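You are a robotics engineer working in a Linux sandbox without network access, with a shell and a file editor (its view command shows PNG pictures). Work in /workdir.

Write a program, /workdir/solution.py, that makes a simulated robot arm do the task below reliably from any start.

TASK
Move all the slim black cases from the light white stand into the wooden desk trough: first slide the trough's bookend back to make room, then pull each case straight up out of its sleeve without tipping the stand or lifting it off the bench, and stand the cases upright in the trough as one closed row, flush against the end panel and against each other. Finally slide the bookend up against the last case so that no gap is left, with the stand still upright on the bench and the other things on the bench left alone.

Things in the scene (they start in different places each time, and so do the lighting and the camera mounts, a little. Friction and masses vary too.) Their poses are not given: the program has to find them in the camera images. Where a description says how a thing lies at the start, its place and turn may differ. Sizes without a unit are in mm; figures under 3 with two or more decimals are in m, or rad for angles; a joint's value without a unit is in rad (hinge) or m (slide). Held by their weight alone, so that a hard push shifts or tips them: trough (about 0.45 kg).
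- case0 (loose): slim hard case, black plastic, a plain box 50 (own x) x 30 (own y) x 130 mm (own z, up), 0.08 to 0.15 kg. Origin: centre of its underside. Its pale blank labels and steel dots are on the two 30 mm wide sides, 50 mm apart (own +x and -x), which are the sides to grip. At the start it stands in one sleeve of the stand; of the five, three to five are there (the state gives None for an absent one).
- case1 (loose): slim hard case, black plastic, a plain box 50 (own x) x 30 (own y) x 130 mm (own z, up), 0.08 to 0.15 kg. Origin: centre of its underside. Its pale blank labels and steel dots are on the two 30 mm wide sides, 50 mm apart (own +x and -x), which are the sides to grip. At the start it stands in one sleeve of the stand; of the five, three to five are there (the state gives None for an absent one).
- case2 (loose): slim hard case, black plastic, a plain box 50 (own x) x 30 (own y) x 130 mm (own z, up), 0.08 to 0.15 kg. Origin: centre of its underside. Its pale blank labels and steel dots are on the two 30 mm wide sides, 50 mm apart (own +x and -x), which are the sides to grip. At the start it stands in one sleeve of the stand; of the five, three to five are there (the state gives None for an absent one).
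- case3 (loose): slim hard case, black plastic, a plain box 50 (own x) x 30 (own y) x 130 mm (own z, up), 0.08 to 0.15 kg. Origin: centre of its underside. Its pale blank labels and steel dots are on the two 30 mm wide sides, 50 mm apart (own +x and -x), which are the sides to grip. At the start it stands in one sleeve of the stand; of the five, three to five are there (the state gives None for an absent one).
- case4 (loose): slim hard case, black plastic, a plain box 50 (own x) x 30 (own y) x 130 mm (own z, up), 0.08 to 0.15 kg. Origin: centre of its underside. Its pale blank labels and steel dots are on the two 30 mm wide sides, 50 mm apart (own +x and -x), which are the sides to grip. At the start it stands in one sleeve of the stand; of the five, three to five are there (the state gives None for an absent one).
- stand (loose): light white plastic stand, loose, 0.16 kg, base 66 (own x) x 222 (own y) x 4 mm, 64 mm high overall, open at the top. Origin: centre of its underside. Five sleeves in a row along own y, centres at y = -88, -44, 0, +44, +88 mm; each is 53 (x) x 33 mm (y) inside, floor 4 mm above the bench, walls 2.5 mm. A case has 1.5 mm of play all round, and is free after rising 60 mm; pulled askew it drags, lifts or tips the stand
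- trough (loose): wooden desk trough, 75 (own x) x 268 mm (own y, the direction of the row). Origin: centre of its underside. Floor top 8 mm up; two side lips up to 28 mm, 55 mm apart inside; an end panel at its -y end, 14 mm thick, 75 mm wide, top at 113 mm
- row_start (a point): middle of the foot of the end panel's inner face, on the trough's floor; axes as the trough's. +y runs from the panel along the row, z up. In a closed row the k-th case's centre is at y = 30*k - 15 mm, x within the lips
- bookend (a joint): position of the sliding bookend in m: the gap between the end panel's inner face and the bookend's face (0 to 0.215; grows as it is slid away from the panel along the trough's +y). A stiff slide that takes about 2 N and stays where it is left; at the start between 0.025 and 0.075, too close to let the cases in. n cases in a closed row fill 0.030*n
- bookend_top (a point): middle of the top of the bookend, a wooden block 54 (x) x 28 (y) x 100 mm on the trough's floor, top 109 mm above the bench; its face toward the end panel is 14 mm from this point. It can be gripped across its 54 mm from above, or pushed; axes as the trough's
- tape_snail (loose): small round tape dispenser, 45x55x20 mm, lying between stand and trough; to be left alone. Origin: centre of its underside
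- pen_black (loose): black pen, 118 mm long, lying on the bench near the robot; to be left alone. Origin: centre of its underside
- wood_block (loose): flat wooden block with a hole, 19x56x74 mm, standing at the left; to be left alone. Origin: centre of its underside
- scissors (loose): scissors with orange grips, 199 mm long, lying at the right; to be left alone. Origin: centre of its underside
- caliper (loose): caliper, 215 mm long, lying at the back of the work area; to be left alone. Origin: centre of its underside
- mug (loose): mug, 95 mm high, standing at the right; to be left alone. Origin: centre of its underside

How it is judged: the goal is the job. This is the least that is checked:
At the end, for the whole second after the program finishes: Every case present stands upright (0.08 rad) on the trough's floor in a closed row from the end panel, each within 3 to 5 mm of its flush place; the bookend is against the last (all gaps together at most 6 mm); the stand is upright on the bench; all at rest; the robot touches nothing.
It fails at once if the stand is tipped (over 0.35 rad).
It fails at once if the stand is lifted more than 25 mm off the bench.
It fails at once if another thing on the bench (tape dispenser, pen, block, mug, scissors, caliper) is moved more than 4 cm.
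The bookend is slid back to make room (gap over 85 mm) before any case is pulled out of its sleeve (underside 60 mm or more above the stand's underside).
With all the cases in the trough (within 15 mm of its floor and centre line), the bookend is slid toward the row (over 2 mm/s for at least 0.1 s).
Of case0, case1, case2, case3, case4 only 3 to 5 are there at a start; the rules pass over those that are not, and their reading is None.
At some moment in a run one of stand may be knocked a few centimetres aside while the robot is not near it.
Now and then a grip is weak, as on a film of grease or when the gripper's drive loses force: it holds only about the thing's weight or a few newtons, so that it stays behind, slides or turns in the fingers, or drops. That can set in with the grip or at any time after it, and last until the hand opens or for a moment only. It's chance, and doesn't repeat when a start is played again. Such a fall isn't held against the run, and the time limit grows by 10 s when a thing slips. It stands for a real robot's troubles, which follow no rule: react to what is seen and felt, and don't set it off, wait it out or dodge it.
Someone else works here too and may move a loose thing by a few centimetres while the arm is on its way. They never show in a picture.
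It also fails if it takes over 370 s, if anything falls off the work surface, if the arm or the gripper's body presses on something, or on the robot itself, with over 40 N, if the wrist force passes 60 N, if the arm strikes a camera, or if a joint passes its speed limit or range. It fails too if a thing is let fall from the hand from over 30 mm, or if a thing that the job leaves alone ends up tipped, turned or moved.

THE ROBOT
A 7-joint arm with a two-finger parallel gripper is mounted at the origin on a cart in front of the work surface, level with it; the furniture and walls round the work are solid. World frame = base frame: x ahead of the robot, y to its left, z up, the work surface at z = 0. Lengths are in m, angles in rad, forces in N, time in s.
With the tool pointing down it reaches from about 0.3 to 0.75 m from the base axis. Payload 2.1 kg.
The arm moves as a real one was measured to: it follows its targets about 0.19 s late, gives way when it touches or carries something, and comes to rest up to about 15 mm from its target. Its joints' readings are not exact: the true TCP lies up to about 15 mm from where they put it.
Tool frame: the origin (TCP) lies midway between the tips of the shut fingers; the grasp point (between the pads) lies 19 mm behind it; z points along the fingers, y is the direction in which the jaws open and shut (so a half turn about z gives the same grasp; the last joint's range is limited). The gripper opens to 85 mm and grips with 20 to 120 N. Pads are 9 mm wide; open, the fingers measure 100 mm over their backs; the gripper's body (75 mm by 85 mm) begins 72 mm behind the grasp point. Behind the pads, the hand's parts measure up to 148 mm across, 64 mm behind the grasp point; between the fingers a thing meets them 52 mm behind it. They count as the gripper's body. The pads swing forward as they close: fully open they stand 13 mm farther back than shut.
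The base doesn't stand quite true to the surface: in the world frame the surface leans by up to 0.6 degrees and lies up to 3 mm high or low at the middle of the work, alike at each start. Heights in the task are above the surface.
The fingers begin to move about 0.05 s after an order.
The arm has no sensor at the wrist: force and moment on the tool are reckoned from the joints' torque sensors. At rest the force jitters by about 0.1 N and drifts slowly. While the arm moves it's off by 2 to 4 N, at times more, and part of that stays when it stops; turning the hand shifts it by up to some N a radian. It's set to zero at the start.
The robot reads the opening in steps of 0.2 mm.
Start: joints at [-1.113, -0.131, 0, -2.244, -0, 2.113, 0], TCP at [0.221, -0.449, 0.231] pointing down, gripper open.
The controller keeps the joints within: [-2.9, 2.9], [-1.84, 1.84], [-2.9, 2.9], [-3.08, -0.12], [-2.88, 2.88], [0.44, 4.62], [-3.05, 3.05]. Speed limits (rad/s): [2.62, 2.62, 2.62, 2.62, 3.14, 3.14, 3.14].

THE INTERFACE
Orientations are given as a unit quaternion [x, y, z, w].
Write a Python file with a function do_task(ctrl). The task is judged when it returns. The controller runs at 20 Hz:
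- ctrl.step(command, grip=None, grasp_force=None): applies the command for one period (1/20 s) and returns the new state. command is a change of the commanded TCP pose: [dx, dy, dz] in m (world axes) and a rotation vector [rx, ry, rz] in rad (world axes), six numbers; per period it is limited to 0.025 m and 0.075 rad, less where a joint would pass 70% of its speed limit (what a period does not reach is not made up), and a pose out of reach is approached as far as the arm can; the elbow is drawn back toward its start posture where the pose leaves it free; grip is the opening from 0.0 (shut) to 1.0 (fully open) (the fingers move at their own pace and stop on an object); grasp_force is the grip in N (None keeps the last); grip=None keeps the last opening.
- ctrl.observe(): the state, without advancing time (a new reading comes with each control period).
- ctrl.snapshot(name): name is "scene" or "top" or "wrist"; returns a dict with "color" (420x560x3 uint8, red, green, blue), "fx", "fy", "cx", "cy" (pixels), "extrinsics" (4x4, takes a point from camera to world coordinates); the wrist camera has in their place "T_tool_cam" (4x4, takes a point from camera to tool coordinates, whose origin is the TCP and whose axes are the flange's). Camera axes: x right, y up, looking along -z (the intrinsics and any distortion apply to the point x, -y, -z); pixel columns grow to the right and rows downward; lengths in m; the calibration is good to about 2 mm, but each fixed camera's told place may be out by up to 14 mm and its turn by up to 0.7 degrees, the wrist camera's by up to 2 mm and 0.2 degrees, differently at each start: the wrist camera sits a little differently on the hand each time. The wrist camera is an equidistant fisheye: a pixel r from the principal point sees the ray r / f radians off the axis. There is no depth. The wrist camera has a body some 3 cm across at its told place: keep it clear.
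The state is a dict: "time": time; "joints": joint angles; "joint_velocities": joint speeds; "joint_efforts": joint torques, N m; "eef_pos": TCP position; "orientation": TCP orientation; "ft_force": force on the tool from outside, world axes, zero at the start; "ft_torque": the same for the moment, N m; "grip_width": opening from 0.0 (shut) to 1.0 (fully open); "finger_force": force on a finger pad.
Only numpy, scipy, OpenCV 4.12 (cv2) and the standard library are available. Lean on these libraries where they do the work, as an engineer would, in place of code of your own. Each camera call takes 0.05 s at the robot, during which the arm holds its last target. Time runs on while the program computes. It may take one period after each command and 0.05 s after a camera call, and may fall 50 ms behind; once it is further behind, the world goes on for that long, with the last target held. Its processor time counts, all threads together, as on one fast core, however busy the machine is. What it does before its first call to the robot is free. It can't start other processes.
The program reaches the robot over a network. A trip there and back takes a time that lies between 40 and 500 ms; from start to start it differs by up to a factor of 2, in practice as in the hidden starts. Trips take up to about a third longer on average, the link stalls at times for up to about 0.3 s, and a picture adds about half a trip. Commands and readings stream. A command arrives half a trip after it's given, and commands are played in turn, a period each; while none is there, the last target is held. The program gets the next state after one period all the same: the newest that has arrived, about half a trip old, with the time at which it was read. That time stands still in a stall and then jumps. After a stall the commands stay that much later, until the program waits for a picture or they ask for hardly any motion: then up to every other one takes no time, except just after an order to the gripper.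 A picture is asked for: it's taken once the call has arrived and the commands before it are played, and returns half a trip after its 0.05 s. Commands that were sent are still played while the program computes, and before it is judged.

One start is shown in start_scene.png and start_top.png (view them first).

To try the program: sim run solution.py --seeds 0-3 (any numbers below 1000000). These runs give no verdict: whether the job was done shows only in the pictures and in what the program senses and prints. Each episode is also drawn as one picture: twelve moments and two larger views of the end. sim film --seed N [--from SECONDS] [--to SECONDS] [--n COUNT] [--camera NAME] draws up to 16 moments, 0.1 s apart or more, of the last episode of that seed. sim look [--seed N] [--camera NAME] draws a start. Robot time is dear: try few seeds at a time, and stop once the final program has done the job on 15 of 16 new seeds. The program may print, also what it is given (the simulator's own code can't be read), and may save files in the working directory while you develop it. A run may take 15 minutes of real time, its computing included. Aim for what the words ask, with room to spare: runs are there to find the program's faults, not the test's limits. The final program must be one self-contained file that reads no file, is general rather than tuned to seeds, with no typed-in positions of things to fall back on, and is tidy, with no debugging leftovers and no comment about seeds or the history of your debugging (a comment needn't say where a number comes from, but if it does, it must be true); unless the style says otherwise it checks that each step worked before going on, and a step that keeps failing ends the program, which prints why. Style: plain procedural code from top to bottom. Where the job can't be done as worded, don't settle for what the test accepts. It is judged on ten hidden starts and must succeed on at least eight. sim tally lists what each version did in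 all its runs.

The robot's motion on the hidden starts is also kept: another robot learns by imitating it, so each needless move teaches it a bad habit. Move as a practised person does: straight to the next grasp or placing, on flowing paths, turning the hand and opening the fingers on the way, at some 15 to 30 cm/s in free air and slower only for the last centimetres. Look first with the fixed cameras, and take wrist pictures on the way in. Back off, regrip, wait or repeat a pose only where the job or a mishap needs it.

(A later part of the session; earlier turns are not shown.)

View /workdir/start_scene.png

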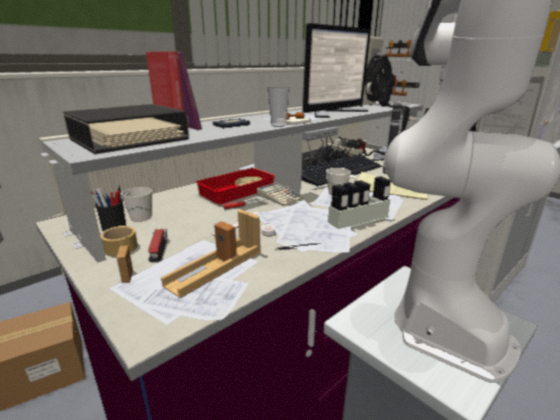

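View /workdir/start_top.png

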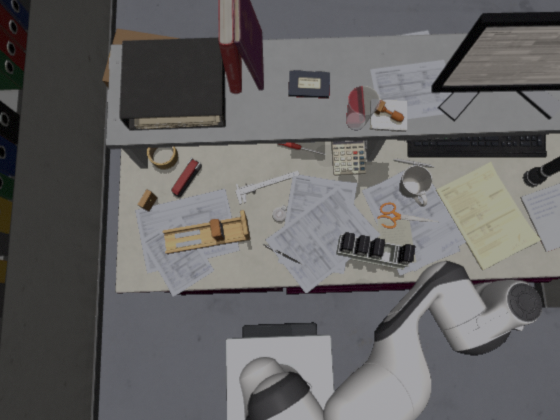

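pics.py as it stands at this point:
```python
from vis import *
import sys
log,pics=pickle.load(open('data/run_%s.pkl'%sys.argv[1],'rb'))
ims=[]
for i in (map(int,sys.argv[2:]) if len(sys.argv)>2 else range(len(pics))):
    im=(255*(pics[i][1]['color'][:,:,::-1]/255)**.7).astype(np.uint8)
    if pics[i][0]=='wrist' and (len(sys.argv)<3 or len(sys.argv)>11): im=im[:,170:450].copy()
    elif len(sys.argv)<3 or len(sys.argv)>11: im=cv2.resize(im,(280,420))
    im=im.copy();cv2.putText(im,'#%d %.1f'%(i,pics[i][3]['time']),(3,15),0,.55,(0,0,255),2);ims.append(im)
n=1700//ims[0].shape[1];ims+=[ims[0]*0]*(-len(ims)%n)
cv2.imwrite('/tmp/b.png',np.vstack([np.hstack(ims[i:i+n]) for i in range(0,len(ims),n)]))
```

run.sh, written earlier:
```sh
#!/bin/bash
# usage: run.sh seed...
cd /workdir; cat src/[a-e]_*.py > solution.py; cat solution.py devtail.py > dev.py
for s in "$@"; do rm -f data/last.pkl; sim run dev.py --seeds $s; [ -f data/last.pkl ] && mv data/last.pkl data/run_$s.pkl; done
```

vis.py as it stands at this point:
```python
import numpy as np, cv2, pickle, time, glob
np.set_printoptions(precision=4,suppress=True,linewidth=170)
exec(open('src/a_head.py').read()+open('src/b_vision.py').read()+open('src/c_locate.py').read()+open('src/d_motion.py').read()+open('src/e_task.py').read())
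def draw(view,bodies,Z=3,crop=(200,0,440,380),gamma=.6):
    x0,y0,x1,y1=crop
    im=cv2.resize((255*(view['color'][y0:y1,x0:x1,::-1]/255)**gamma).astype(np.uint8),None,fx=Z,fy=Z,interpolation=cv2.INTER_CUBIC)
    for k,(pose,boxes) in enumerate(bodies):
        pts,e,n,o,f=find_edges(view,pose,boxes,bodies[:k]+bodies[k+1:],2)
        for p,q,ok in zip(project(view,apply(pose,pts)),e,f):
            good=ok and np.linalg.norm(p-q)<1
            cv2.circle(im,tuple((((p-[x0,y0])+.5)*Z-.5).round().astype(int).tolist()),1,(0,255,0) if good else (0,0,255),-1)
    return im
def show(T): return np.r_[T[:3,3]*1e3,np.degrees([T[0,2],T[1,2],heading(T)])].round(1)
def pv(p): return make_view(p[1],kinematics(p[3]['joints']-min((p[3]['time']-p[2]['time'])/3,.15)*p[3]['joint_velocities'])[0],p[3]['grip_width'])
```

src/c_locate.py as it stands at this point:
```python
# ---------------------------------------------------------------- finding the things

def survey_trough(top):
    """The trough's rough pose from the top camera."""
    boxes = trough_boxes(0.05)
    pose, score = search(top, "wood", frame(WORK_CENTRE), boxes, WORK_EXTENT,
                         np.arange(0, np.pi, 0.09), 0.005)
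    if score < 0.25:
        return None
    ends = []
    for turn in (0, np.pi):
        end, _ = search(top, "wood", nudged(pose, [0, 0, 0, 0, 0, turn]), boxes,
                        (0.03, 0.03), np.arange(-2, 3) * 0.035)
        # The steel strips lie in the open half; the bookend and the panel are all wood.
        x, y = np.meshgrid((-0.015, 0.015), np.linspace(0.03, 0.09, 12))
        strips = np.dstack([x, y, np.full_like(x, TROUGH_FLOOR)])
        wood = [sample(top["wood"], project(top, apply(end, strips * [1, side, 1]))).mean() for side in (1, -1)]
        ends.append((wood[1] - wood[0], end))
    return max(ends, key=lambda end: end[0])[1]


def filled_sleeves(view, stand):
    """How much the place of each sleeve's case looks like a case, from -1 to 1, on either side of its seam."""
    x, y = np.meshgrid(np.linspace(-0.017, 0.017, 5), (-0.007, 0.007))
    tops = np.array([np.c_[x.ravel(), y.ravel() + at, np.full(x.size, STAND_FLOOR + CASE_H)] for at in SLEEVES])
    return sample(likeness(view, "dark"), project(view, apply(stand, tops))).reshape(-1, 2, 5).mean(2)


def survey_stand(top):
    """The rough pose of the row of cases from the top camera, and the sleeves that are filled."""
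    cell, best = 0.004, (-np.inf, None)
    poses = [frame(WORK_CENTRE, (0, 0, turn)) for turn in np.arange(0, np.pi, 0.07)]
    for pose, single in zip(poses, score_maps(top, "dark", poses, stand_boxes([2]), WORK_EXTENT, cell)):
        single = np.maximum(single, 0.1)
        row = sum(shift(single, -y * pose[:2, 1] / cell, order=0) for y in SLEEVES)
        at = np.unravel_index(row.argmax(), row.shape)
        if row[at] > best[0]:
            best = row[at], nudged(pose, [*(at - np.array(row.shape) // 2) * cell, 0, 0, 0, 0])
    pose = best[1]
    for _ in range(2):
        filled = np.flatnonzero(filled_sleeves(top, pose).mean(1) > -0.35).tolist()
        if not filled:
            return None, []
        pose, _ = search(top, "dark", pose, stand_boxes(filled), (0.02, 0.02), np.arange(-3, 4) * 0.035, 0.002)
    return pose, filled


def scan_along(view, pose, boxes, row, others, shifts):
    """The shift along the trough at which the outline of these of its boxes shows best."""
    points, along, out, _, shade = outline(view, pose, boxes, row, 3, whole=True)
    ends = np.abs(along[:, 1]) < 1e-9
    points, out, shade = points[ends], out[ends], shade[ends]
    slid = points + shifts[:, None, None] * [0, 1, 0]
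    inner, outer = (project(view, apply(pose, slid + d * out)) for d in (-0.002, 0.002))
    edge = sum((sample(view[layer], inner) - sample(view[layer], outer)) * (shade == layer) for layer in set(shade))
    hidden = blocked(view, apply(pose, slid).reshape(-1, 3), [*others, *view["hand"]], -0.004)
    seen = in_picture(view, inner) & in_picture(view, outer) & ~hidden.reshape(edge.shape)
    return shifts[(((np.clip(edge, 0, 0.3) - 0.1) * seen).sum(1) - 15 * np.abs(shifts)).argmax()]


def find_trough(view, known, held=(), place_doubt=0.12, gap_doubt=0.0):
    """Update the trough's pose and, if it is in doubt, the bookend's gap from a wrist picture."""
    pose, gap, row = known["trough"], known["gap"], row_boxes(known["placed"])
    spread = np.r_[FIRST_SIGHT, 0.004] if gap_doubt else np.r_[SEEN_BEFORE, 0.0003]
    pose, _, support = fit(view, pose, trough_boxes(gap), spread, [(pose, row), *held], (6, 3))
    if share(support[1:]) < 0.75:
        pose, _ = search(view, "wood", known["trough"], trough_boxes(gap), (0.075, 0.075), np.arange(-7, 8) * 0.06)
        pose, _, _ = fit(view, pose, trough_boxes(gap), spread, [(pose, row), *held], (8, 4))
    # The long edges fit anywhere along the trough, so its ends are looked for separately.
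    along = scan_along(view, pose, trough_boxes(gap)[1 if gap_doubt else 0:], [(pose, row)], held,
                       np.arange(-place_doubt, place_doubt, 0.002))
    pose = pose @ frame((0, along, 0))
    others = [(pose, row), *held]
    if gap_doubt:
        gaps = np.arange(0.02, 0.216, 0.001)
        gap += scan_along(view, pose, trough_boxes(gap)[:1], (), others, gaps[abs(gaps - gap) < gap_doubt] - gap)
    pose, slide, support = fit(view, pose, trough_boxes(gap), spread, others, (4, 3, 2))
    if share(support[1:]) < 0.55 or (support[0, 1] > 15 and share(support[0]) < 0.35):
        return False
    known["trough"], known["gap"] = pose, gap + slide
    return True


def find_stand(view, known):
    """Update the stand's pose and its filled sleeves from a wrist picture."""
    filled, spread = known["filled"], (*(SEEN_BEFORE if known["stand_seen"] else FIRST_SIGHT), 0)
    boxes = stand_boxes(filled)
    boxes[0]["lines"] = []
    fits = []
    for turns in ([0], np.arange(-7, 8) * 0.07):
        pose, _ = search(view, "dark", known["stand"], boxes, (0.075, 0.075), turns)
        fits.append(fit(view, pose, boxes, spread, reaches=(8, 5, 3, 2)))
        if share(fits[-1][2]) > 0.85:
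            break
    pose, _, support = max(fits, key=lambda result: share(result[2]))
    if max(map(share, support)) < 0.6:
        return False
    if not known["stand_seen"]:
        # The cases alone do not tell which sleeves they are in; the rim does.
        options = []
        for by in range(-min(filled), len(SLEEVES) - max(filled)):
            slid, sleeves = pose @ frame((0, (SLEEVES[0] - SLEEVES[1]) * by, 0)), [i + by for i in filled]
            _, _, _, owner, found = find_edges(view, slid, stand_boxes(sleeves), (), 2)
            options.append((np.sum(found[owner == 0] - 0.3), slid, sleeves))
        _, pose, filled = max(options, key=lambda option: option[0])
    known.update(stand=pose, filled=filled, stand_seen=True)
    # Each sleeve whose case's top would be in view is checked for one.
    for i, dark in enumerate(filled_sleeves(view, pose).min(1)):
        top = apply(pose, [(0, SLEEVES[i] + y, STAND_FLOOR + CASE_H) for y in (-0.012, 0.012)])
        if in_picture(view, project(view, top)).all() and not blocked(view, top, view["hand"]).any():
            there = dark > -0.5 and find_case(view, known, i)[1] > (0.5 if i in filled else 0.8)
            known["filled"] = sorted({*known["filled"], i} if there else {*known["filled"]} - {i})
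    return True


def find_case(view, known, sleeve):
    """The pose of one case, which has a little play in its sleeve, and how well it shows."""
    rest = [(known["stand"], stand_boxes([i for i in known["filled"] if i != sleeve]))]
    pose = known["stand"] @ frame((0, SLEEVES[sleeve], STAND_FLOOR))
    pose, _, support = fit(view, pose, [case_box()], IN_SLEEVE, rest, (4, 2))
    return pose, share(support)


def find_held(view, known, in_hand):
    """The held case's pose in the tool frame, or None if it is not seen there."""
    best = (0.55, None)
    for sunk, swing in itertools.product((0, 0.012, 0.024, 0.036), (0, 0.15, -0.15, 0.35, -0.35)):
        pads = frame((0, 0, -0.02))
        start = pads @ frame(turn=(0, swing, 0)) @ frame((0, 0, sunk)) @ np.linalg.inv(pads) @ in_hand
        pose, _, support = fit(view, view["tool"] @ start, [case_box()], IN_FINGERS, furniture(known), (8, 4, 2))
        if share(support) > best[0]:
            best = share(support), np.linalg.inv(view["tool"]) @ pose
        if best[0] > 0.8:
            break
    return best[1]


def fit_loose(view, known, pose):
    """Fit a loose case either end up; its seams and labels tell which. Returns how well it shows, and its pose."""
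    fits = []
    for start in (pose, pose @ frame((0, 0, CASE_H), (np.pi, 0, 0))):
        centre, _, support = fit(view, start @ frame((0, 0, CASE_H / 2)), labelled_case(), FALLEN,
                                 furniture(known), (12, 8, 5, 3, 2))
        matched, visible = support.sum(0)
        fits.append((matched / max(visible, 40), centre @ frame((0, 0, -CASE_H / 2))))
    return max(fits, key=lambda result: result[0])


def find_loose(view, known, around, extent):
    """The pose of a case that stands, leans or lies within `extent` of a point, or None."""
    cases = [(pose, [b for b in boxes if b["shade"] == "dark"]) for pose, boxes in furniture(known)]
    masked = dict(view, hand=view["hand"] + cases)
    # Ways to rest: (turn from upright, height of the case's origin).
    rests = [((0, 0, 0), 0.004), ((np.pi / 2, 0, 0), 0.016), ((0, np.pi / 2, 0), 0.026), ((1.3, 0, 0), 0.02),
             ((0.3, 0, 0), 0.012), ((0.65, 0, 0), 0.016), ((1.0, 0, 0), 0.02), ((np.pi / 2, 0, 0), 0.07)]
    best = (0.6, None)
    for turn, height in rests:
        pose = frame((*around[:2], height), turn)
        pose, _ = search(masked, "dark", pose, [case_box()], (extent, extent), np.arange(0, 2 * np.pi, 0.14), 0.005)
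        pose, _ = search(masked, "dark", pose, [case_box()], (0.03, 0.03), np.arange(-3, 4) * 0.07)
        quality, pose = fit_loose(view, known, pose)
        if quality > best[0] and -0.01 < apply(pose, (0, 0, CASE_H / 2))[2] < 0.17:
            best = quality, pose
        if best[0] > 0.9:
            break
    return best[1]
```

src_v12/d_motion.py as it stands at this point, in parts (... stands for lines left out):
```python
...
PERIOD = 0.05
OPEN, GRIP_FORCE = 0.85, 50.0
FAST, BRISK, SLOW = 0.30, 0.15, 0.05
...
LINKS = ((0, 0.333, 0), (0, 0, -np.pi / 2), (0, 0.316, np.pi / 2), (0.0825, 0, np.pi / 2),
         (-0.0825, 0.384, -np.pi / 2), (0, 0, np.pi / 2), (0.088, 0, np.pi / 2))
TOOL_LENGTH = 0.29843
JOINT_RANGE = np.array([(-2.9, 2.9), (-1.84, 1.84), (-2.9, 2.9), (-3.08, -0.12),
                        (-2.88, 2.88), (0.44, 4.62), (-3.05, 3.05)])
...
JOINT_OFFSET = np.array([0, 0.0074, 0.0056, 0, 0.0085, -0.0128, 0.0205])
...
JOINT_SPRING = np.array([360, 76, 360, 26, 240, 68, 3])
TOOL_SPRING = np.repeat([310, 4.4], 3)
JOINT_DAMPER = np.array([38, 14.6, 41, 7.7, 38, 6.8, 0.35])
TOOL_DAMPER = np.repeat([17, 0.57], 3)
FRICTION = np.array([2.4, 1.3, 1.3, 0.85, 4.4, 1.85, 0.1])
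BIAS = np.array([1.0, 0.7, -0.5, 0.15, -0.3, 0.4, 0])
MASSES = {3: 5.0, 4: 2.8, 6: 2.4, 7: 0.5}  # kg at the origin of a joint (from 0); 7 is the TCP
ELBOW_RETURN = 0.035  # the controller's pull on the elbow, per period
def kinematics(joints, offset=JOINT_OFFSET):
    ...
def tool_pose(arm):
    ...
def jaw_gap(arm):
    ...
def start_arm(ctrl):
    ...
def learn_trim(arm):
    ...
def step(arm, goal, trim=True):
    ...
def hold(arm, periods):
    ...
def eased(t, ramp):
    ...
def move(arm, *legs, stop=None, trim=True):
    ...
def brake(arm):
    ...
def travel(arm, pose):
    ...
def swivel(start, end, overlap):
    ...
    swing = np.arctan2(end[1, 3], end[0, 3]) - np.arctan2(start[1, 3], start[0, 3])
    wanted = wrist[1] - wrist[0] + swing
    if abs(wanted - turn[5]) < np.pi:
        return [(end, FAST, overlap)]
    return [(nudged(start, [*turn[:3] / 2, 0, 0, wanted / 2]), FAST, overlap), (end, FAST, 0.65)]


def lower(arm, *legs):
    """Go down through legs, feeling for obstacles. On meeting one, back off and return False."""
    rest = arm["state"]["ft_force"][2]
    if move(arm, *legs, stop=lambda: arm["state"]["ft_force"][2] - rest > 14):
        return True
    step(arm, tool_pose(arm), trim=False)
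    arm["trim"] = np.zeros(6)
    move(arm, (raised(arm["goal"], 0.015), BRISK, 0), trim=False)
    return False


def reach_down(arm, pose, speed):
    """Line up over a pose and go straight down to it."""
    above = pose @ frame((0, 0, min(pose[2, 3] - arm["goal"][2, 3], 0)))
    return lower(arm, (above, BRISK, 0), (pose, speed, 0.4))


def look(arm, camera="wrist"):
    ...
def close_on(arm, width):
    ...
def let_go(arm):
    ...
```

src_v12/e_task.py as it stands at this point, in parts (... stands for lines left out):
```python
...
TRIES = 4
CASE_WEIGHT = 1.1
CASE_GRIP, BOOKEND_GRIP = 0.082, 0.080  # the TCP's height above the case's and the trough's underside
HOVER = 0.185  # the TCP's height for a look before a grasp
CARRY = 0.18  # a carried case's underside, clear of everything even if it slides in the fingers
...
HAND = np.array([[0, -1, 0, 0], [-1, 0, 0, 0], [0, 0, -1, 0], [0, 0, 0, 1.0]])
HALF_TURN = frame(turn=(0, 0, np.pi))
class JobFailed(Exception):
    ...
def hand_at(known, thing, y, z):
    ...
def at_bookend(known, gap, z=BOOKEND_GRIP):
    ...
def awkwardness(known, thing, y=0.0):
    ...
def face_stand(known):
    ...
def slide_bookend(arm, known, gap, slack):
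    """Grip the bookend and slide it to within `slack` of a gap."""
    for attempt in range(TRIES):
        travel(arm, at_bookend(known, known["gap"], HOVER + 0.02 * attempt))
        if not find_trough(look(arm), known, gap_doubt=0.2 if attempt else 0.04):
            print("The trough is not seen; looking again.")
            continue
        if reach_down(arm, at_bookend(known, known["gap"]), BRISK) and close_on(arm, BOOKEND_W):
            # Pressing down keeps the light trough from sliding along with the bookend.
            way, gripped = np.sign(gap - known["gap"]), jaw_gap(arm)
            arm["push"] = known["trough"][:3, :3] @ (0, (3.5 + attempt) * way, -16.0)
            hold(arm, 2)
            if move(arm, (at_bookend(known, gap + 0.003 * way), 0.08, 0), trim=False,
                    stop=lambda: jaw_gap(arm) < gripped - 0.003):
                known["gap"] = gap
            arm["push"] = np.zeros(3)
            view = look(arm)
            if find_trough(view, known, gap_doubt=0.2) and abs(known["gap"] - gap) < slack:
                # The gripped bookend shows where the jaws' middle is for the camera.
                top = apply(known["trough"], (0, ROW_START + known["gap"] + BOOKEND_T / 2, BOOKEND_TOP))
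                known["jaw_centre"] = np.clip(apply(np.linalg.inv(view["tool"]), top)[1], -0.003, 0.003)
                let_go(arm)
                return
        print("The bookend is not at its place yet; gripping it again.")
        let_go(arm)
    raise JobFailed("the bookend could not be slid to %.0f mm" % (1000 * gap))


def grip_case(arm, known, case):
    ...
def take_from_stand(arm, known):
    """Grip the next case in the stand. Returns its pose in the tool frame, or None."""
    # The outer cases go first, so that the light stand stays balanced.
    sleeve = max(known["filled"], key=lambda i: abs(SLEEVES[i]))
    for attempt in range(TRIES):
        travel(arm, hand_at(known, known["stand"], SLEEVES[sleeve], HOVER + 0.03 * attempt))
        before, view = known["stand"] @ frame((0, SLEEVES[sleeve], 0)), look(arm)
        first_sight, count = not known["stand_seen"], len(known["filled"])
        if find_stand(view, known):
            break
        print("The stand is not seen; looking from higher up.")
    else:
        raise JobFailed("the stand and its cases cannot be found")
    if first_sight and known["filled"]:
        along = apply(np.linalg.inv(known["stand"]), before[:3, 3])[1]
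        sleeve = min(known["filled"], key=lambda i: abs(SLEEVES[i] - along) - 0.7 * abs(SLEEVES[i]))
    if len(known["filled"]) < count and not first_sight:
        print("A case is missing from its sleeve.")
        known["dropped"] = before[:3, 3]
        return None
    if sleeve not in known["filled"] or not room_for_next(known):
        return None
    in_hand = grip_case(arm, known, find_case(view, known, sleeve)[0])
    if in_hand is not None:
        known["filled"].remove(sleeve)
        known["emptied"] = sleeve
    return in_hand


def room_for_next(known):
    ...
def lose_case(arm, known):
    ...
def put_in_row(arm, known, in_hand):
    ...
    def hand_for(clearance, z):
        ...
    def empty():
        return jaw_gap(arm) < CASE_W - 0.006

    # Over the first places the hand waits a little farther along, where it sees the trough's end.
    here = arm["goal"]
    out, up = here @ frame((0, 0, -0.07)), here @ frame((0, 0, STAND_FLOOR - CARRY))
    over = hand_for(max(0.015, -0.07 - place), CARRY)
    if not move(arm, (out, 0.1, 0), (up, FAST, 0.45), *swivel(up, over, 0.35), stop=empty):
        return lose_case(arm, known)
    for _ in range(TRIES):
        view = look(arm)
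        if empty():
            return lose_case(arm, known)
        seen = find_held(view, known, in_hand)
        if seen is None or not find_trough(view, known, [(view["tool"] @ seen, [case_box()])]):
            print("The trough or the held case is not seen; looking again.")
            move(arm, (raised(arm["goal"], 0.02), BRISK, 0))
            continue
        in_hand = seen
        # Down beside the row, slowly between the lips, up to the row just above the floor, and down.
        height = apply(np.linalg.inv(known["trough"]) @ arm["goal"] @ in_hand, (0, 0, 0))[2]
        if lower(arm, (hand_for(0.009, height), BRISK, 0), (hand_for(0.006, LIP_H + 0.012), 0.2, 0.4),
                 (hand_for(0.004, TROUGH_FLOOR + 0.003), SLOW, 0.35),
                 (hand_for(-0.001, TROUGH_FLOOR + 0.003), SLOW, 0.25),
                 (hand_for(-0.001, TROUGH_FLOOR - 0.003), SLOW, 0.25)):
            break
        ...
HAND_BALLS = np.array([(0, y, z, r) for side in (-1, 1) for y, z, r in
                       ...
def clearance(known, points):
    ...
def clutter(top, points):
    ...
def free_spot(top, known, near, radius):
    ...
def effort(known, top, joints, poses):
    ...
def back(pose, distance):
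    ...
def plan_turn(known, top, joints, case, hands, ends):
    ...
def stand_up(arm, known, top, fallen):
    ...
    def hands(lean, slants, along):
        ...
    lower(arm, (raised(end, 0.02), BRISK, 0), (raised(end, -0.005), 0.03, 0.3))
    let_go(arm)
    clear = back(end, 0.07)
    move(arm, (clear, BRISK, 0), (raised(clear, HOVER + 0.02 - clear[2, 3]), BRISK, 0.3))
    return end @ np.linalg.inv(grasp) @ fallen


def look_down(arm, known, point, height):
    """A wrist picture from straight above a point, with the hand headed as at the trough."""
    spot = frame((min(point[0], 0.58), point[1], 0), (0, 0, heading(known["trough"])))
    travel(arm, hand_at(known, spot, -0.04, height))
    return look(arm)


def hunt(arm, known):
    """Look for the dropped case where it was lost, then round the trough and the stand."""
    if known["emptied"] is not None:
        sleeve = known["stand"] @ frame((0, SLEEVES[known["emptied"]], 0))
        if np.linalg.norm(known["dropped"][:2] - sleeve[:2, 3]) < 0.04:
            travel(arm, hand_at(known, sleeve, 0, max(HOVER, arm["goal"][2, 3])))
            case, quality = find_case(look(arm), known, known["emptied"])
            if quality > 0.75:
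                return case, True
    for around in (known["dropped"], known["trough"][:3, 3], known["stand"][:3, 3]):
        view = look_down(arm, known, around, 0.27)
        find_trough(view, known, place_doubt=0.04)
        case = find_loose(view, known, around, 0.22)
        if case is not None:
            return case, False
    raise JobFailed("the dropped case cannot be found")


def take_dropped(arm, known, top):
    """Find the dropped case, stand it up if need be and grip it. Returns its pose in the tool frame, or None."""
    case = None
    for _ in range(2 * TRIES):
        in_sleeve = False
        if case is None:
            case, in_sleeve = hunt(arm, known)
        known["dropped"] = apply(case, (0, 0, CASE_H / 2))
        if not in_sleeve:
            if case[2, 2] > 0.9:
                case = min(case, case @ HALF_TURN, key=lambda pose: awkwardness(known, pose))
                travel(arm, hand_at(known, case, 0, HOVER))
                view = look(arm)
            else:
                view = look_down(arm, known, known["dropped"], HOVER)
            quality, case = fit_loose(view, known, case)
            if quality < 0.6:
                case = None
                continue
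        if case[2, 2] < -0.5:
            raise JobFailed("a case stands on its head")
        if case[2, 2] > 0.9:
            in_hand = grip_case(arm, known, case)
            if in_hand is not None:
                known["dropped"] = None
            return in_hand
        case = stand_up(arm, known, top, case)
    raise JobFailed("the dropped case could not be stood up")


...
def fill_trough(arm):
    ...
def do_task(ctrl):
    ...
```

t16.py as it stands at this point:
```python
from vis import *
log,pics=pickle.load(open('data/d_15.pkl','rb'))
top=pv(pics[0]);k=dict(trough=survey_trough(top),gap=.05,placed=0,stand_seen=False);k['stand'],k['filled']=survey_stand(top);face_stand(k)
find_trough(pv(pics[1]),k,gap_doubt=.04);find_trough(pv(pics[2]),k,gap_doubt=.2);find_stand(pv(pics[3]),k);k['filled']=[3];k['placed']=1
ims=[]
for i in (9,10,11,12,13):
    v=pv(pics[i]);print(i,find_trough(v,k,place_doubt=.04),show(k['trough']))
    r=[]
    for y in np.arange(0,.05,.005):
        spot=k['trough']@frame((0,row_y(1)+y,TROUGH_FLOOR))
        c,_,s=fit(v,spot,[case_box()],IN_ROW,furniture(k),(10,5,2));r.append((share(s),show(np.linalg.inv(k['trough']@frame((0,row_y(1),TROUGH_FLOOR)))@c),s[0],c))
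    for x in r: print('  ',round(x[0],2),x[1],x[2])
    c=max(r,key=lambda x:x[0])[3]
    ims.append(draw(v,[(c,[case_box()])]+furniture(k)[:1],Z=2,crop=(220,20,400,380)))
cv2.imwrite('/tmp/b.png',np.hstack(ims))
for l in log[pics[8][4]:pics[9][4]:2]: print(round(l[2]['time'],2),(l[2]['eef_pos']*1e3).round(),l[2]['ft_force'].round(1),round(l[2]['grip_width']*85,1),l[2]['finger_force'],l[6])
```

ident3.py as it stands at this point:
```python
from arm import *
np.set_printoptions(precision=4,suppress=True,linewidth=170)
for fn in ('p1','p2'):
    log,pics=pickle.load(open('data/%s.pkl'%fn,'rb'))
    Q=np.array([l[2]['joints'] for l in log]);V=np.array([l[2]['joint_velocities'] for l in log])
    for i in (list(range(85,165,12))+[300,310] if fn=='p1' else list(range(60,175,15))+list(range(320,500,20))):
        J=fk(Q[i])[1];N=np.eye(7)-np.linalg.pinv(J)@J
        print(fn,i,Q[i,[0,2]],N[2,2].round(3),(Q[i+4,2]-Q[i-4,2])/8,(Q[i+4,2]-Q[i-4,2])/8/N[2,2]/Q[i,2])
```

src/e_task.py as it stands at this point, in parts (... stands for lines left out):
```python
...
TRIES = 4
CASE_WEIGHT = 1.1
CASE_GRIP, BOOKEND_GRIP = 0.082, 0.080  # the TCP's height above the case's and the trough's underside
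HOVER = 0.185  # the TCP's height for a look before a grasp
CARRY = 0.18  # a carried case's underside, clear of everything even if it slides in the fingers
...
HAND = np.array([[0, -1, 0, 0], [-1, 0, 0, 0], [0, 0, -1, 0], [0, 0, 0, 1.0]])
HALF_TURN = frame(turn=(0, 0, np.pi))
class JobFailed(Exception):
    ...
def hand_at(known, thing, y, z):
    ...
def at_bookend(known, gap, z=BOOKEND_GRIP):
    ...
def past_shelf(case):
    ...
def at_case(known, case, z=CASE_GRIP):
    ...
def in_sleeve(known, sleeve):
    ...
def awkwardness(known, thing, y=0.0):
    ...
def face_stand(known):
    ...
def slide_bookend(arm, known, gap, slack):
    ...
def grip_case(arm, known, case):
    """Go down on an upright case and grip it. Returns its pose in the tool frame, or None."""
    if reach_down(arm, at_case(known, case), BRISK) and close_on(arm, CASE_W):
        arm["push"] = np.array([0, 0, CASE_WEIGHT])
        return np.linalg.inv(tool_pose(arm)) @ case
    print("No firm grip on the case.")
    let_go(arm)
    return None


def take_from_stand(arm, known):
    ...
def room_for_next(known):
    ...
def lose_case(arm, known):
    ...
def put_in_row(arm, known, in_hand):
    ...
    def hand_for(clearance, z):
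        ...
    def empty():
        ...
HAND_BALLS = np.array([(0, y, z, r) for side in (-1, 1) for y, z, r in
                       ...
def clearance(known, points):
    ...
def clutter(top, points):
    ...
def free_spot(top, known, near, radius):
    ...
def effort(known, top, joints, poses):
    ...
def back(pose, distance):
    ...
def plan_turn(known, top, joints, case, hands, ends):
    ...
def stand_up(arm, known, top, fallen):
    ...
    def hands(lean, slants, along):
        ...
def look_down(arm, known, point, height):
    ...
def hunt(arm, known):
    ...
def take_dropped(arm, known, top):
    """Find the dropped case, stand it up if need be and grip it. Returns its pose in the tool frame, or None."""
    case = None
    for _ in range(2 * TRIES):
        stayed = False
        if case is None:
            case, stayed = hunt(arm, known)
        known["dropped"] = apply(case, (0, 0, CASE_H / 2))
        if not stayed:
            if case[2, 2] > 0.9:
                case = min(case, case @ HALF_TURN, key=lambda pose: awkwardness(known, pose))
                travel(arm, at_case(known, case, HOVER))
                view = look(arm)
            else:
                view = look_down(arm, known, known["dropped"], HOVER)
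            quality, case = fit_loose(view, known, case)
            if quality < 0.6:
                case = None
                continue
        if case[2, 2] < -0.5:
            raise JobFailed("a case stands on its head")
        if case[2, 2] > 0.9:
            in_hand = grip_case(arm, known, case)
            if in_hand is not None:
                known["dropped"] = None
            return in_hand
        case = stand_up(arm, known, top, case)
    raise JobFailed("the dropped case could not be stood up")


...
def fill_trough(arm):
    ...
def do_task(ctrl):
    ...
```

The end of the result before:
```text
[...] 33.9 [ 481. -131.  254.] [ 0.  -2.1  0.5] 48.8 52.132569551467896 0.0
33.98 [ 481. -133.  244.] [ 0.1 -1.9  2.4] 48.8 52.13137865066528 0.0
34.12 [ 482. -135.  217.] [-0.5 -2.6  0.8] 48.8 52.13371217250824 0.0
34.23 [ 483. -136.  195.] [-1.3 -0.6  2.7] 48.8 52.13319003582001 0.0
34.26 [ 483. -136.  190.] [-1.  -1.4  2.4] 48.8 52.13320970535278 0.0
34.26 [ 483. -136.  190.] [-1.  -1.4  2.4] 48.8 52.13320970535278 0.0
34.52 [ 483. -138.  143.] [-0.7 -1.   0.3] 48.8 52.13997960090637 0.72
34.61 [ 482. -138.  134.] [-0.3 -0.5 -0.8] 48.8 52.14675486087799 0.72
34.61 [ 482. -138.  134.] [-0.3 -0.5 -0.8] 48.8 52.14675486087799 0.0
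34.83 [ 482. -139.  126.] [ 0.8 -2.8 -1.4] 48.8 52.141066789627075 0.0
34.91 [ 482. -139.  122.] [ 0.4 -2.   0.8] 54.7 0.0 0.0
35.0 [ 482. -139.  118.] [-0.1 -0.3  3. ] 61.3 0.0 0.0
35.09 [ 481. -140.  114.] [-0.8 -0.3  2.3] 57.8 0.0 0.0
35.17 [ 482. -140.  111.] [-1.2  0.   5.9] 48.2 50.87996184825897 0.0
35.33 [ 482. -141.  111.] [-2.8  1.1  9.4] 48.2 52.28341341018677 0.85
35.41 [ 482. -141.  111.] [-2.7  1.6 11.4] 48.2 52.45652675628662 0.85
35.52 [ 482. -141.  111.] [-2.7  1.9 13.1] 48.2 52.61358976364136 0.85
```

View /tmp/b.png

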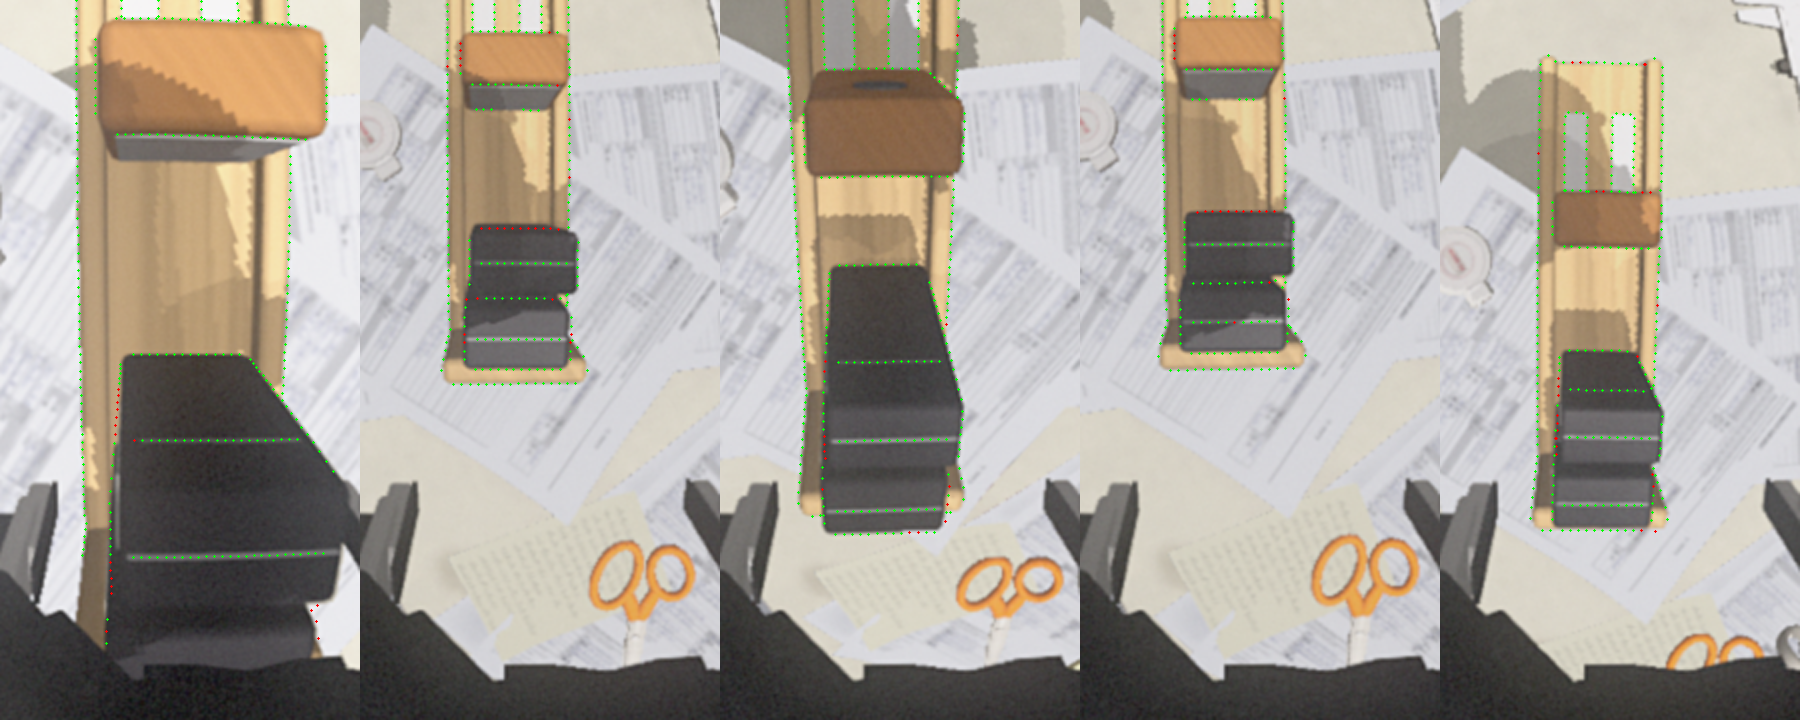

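```bash
cd /workdir && python - <<'E'
p='src/c_locate.py';s=open(p).read()
s=s.replace('''def fit_loose(view''','''def find_in_trough(view, known):
    """The pose of a case that stands between the row and the bookend, and how well it shows."""
    best = (None, 0.0)
    for y in np.arange(row_y(known["placed"]), ROW_START + known["gap"] - CASE_T / 2 + 0.005, 0.005):
        pose, _, support = fit(view, known["trough"] @ frame((0, y, TROUGH_FLOOR)), [case_box()], IN_ROW,
                               furniture(known), (10, 5, 2))
        if share(support) > best[1] and looks_black(view, known, pose):
            best = pose, share(support)
    return best


def looks_black(view, known, case):
    """Whether the picture is mostly black where a case with this pose would show."""
    inside = apply(case, list(itertools.product((-0.018, 0, 0.018), (-0.01, 0.01), np.linspace(0.01, 0.12, 8))))
    pixels = project(view, inside)
    shown = in_picture(view, pixels) & ~blocked(view, inside, furniture(known) + view["hand"])
    return np.sum(sample(likeness(view, "dark"), pixels[None])[0, shown] > 0) > max(0.65 * shown.sum(), 8)


def fit_loose(view''')
s=s.replace('''        fits.append((matched / max(visible, 40), centre @ frame((0, 0, -CASE_H / 2))))
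''','''        case = centre @ frame((0, 0, -CASE_H / 2))
        fits.append((matched / max(visible, 40) * looks_black(view, known, case), case))
''')
open(p,'w').write(s)

p='src/d_motion.py';s=open(p).read()
s=s.replace('''def lower(arm, *legs):
    """Go down through legs, feeling for obstacles. On meeting one, back off and return False."""
    rest = arm["state"]["ft_force"][2]
    if move(arm, *legs, stop=lambda: arm["state"]["ft_force"][2] - rest > 14):''','''def lower(arm, *legs, stop=lambda: False):
    """Go down through legs, feeling for obstacles. On meeting one, or on `stop()`, back off and return False."""
    rest = arm["state"]["ft_force"][2]
    if move(arm, *legs, stop=lambda: arm["state"]["ft_force"][2] - rest > 14 or stop()):''')
open(p,'w').write(s)

p='src/e_task.py';s=open(p).read()
s=s.replace('''                 (hand_for(-0.001, TROUGH_FLOOR - 0.003), SLOW, 0.25)):
''','''                 (hand_for(-0.001, TROUGH_FLOOR - 0.003), SLOW, 0.25), stop=empty) or empty():
''')
s=s.replace('''            if quality > 0.75:
                return case, True
''','''            if quality > 0.75:
                return case, True
    across, along, _ = apply(np.linalg.inv(known["trough"]), known["dropped"])
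    if abs(across) < 0.04 and abs(along) < 0.14:
        travel(arm, hand_at(known, known["trough"], row_y(known["placed"]), max(HOVER, arm["goal"][2, 3])))
        view = look(arm)
        find_trough(view, known, place_doubt=0.04)
        case, quality = find_in_trough(view, known)
        if quality > 0.7:
            return case, True
''')
s=s.replace('''    """Look for the dropped case where it was lost, then round the trough and the stand."""''','''    """Look for the dropped case where it was lost, then round the trough and the stand.

    Returns its pose, and whether that is exact enough to grip it by.
    """''')
s=s.replace("stayed","exact")
open(p,'w').write(s)
E
cat > t17.py <<'E'
from vis import *
log,pics=pickle.load(open('data/d_15.pkl','rb'))
top=pv(pics[0]);k=dict(trough=survey_trough(top),gap=.05,placed=0,stand_seen=False);k['stand'],k['filled']=survey_stand(top);face_stand(k)
find_trough(pv(pics[1]),k,gap_doubt=.04);find_trough(pv(pics[2]),k,gap_doubt=.2);find_stand(pv(pics[3]),k);k['filled']=[3];k['placed']=1
for i in (6,9,10,11,12,13):
    v=pv(pics[i]);find_trough(v,k,place_doubt=.04);t=time.time();c,q=find_in_trough(v,k)
    print(i,q,c is not None and show(np.linalg.inv(k['trough']@frame((0,row_y(1),TROUGH_FLOOR)))@c),time.time()-t)
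for i,a in ((10,k['trough'][:3,3]),(13,k['trough'][:3,3]),(14,k['stand'][:3,3]),(15,np.array([.55,.3,0]))):
    c=find_loose(pv(pics[i]),k,a,.22);print(i,c is not None and (c[:3,3],c[2,:3],fit_loose(pv(pics[i]),k,c)[0]))
for fn in ('d_8','run_8'):
    log,pics=pickle.load(open('data/%s.pkl'%fn,'rb'))
    print(fn,[(i,round(pv(p)['tool'][2,3],3),round(p[3]['grip_width'],2)) for i,p in enumerate(pics)])
E
OMP_NUM_THREADS=1 timeout 300 python t17.py
```

```text
6 0.0 False 0.24312186241149902
9 0.8888888888888888 [ 2.1  5.7  1.7 -0.3  0.3 -0.1] 0.22959351539611816
10 0.6388888888888888 [ 2.1  5.5 -0.   0.1  0.  -0.3] 0.1711275577545166
11 0.9425287356321839 [ 2.3  5.8  1.6 -0.2  0.3 -0.2] 0.18154215812683105
12 0.7105263157894737 [ 2.3  5.6 -0.7  0.1  0.  -0.2] 0.1604464054107666
13 0.8392857142857143 [ 1.9  6.   1.  -0.1  0.  -0.1] 0.17996883392333984
10 False
13 False
14 False
15 False
d_8 [(0, np.float64(0.227), 1.0), (1, np.float64(0.184), 0.85), (2, np.float64(0.21), 0.85), (3, np.float64(0.078), 0.61), (4, np.float64(0.184), 0.85), (5, np.float64(0.264), 0.55), (6, np.float64(0.129), 0.85), (7, np.float64(0.186), 0.85), (8, np.float64(0.265), 0.58), (9, np.float64(0.091), 0.85), (10, np.float64(0.186), 0.85), (11, np.float64(0.269), 0.85), (12, np.float64(0.188), 0.85)]
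run_8 [(0, np.float64(0.227), 1.0), (1, np.float64(0.184), 0.85), (2, np.float64(0.21), 0.85), (3, np.float64(0.078), 0.61), (4, np.float64(0.184), 0.85), (5, np.float64(0.27), 0.85), (6, np.float64(0.183), 0.85), (7, np.float64(0.27), 0.85), (8, np.float64(0.181), 0.85), (9, np.float64(0.276), 0.85), (10, np.float64(0.182), 0.85), (11, np.float64(0.267), 0.57), (12, np.float64(0.088), 0.85), (13, np.float64(0.184), 0.85), (14, np.float64(0.262), 0.57), (15, np.float64(0.088), 0.85), (16, np.float64(0.185), 0.85), (17, np.float64(0.262), 0.57), (18, np.float64(0.087), 0.85), (19, np.float64(0.187), 0.85), (20, np.float64(0.081), 0.61)]
```

```bash
cd /workdir && python - <<'E'
p='src/d_motion.py';s=open(p).read()
s=s.replace('''    rest = arm["state"]["ft_force"][2]
    if move(arm, *legs, stop=lambda: arm["state"]["ft_force"][2] - rest > 14 or stop()):''','''    rest, bottom = arm["state"]["ft_force"][2], legs[-1][0][2, 3]

    def met_obstacle():
        return arm["state"]["ft_force"][2] - rest > 14 and tool_pose(arm)[2, 3] > bottom + 0.008

    if move(arm, *legs, stop=lambda: met_obstacle() or stop()):''')
open(p,'w').write(s)
E
cat > t18.py <<'E'
from vis import *
log,pics=pickle.load(open('data/run_8.pkl','rb'))
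top=pv(pics[0]);k=dict(trough=survey_trough(top),gap=.05,placed=0,stand_seen=False);k['stand'],k['filled']=survey_stand(top);face_stand(k)
find_trough(pv(pics[2]),k,gap_doubt=.2);find_trough(pv(pics[3]),k,gap_doubt=.2);find_stand(pv(pics[4]),k);k['filled']=k['filled'][1:];print(k['filled'])
for i in range(5,11):
    v=pv(pics[i]);c=find_loose(v,k,v['tool'][:3,3],.22);print(i,c is not None and (c[:3,3],c[2,:3],fit_loose(v,k,c)[0]))
E
OMP_NUM_THREADS=1 timeout 300 python t18.py
echo "[(1,27,4),(3,79,12)]" > drop.txt; ./run.sh 15 2>&1 | grep -v "find_trough (True\|^1 run\|printed"; rm drop.txt; python pics.py 15
```

View /tmp/b.png

```text
[1, 2]
5 (array([ 0.4366, -0.361 ,  0.0142]), array([ 0.0034, -0.9999,  0.0121]), np.float64(0.8333333333333334))
6 (array([ 0.4374, -0.3595,  0.0162]), array([ 0.0002, -1.    ,  0.008 ]), np.float64(0.7619047619047619))
7 (array([0.3758, 0.3546, 0.0141]), array([-0.0095, -0.9999, -0.0036]), np.float64(0.8152173913043478))
8 (array([0.3752, 0.3547, 0.0143]), array([-0.0001, -1.    , -0.0064]), np.float64(0.8103448275862069))
9 (array([ 0.5414,  0.3464, -0.0026]), array([0.0135, 0.0066, 0.9999]), np.float64(0.9772727272727273))
10 (array([ 0.5396,  0.3445, -0.0012]), array([0.0033, 0.0024, 1.    ]), np.float64(0.9885057471264368))
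seed 15: ran (24.47 s, 2.41 s of it while the program computed)
  peaks (forces smoothed over 0.04 s; joint_speed as a share of its limit): {'wrist_N': 15.38, 'joint_speed': 0.4}
    9.9 #3    find_stand (True, 396.7, 236.1, 1.9, 0.1, 0.3, 23.5, [1, 3, 4])
    14.3 #3 The case has slipped out of the fingers.
    16.0 #4    find_loose None
    19.0 #5    find_loose None
    22.0 #6    find_loose None
    22.0 #6 Stopped: the dropped case cannot be found
seed 15 drawn, picture: /workdir/pics/film_27_15.png
```

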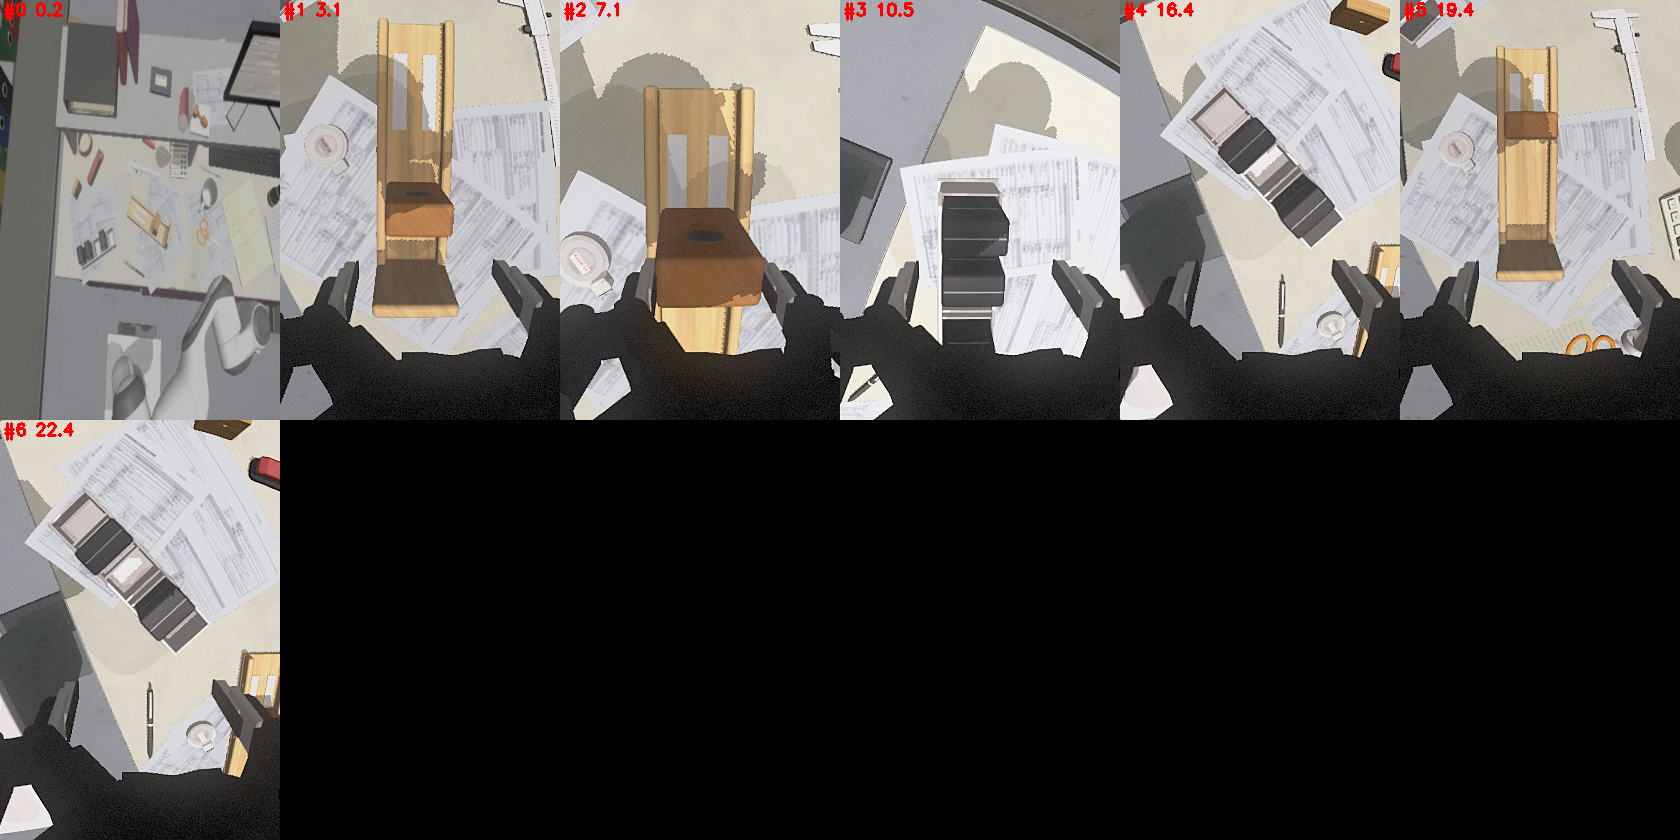

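```bash
cd /workdir && cp data/run_15.pkl data/d2_15.pkl; python - <<'E'
p='src/c_locate.py';s=open(p).read()
s=s.replace('''def find_in_trough(''','''def find_in_stand(view, known):
    """The pose of a case that has fallen back into a sleeve, and how well it shows."""
    trial = dict(known, filled=sorted({*known["filled"], known["emptied"]}))
    if find_stand(view, trial) and len(trial["filled"]) > len(known["filled"]):
        case, quality = find_case(view, trial, min({*trial["filled"]} - {*known["filled"]}))
        if quality > 0.7:
            known["stand"] = trial["stand"]
            return case, quality
    return None, 0.0


def find_in_trough(''')
open(p,'w').write(s)

p='src/d_motion.py';s=open(p).read()
s=s.replace("return lower(arm, (above, BRISK, 0), (pose, speed, 0.4))",'return lower(arm, *swivel(arm["goal"], above, 0), (pose, BRISK, 0.4))').replace("def reach_down(arm, pose, speed):","def reach_down(arm, pose):")
open(p,'w').write(s)

p='src/e_task.py';s=open(p).read()
s=s.replace('reach_down(arm, at_bookend(known, known["gap"]), BRISK)','reach_down(arm, at_bookend(known, known["gap"]))').replace("reach_down(arm, at_case(known, case), BRISK)","reach_down(arm, at_case(known, case))")
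a=s.index('def look_down');b=s.index('def take_dropped')
s=s[:a]+'''def over_point(known, point, height):
    """A tool pose with the camera about above a point, headed as at the trough."""
    spot = frame((min(point[0], 0.58), point[1], 0), (0, 0, heading(known["trough"])))
    return hand_at(known, spot, -0.04, height)


def hunt(arm, known):
    """Look for the dropped case where it was lost, then round the trough and the stand.

    Returns its pose, and whether that is exact enough to grip it by.
    """
    height = max(HOVER, arm["goal"][2, 3])
    close = [at_case(known, in_sleeve(known, known["emptied"]), height),
             hand_at(known, known["trough"], row_y(known["placed"]), height)]
    poses = [pose for pose in close if np.linalg.norm(pose[:2, 3] - known["dropped"][:2]) < 0.08]
    poses += [over_point(known, point, 0.27) for point in (known["dropped"], known["trough"][:3, 3], known["stand"][:3, 3])]
    for pose in poses:
        travel(arm, pose)
        view = look(arm)
        find_trough(view, known, place_doubt=0.04)
        for find in (find_in_stand, find_in_trough):
            case, quality = find(view, known)
            if quality > 0.7:
                return case, True
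        case = find_loose(view, known, apply(pose, (-0.04, 0, 0)), 0.22)
        if case is not None:
            return case, False
    raise JobFailed("the dropped case cannot be found")


'''+s[b:]
s=s.replace('''                travel(arm, at_case(known, case, HOVER))
                view = look(arm)
            else:
                view = look_down(arm, known, known["dropped"], HOVER)
            quality, case = fit_loose(view, known, case)
''','''                travel(arm, at_case(known, case, HOVER))
            else:
                travel(arm, over_point(known, known["dropped"], HOVER))
            quality, case = fit_loose(look(arm), known, case)
''')
s=s.replace('''        known["dropped"] = before[:3, 3]
''','''        known["dropped"], known["emptied"] = before[:3, 3], sleeve
''')
open(p,'w').write(s)
E
cat > t19.py <<'E'
from vis import *
for fn,filled,placed,em,idx in (('d2_15',[1,3],0,4,(4,5,6)),('d_15',[3],1,1,(10,11,12,13,14,15))):
  log,pics=pickle.load(open('data/%s.pkl'%fn,'rb'))
  top=pv(pics[0]);k=dict(trough=survey_trough(top),gap=.05,placed=0,stand_seen=False);k['stand'],k['filled']=survey_stand(top);face_stand(k)
  find_trough(pv(pics[1]),k,gap_doubt=.04);find_trough(pv(pics[2]),k,gap_doubt=.2);find_stand(pv(pics[3]),k);k.update(filled=filled,placed=placed,emptied=em)
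  for i in idx:
    v=pv(pics[i]);t=time.time();print(fn,i,find_trough(v,k,place_doubt=.04),show(k['trough']),[(c is not None and show(c),q) for c,q in (find_in_stand(v,k),find_in_trough(v,k))],time.time()-t)
E
OMP_NUM_THREADS=1 timeout 300 python t19.py
```

```text
d2_15 4 True [500.6 -69.2   2.6   0.3   0.5 -20.8] [(False, 0.0), (False, 0.0)] 0.21530604362487793
d2_15 5 True [500.4 -67.1   2.1   0.3   0.5 -20.6] [(False, 0.0), (False, 0.0)] 0.3459200859069824
d2_15 6 True [501.8 -70.3   2.9   0.3   0.5 -20.6] [(False, 0.0), (False, 0.0)] 0.2196669578552246
d_15 10 True [500.2 -69.7   2.1   0.3   0.5 -20.4] [(False, 0.0), (array([ 478.1, -135.5,   10.7,    0.3,    0.5,  -20.7]), np.float64(0.6388888888888888))] 0.24047565460205078
d_15 11 True [500.5 -70.5   1.8   0.3   0.5 -20.7] [(False, 0.0), (array([ 478.3, -135.7,   12. ,    0.2,    0.8,  -21. ]), np.float64(0.9431818181818182))] 0.26001548767089844
d_15 12 True [500.1 -69.6   2.    0.3   0.5 -20.5] [(False, 0.0), (array([ 478. , -135.4,   10.1,    0.4,    0.5,  -20.6]), np.float64(0.7105263157894737))] 0.22940540313720703
d_15 13 True [500.1 -69.1   3.6   0.3   0.5 -20.7] [(False, 0.0), (array([ 477.6, -134.1,   13.2,    0.2,    0.5,  -20.9]), np.float64(0.8928571428571429))] 0.25731492042541504
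d_15 14 True [500.1 -70.4   4.2   0.3   0.5 -20.4] [(False, 0.0), (False, 0.0)] 0.16533946990966797
d_15 15 False [500.1 -70.4   4.2   0.3   0.5 -20.4] [(False, 0.0), (False, 0.0)] 0.19182848930358887
```

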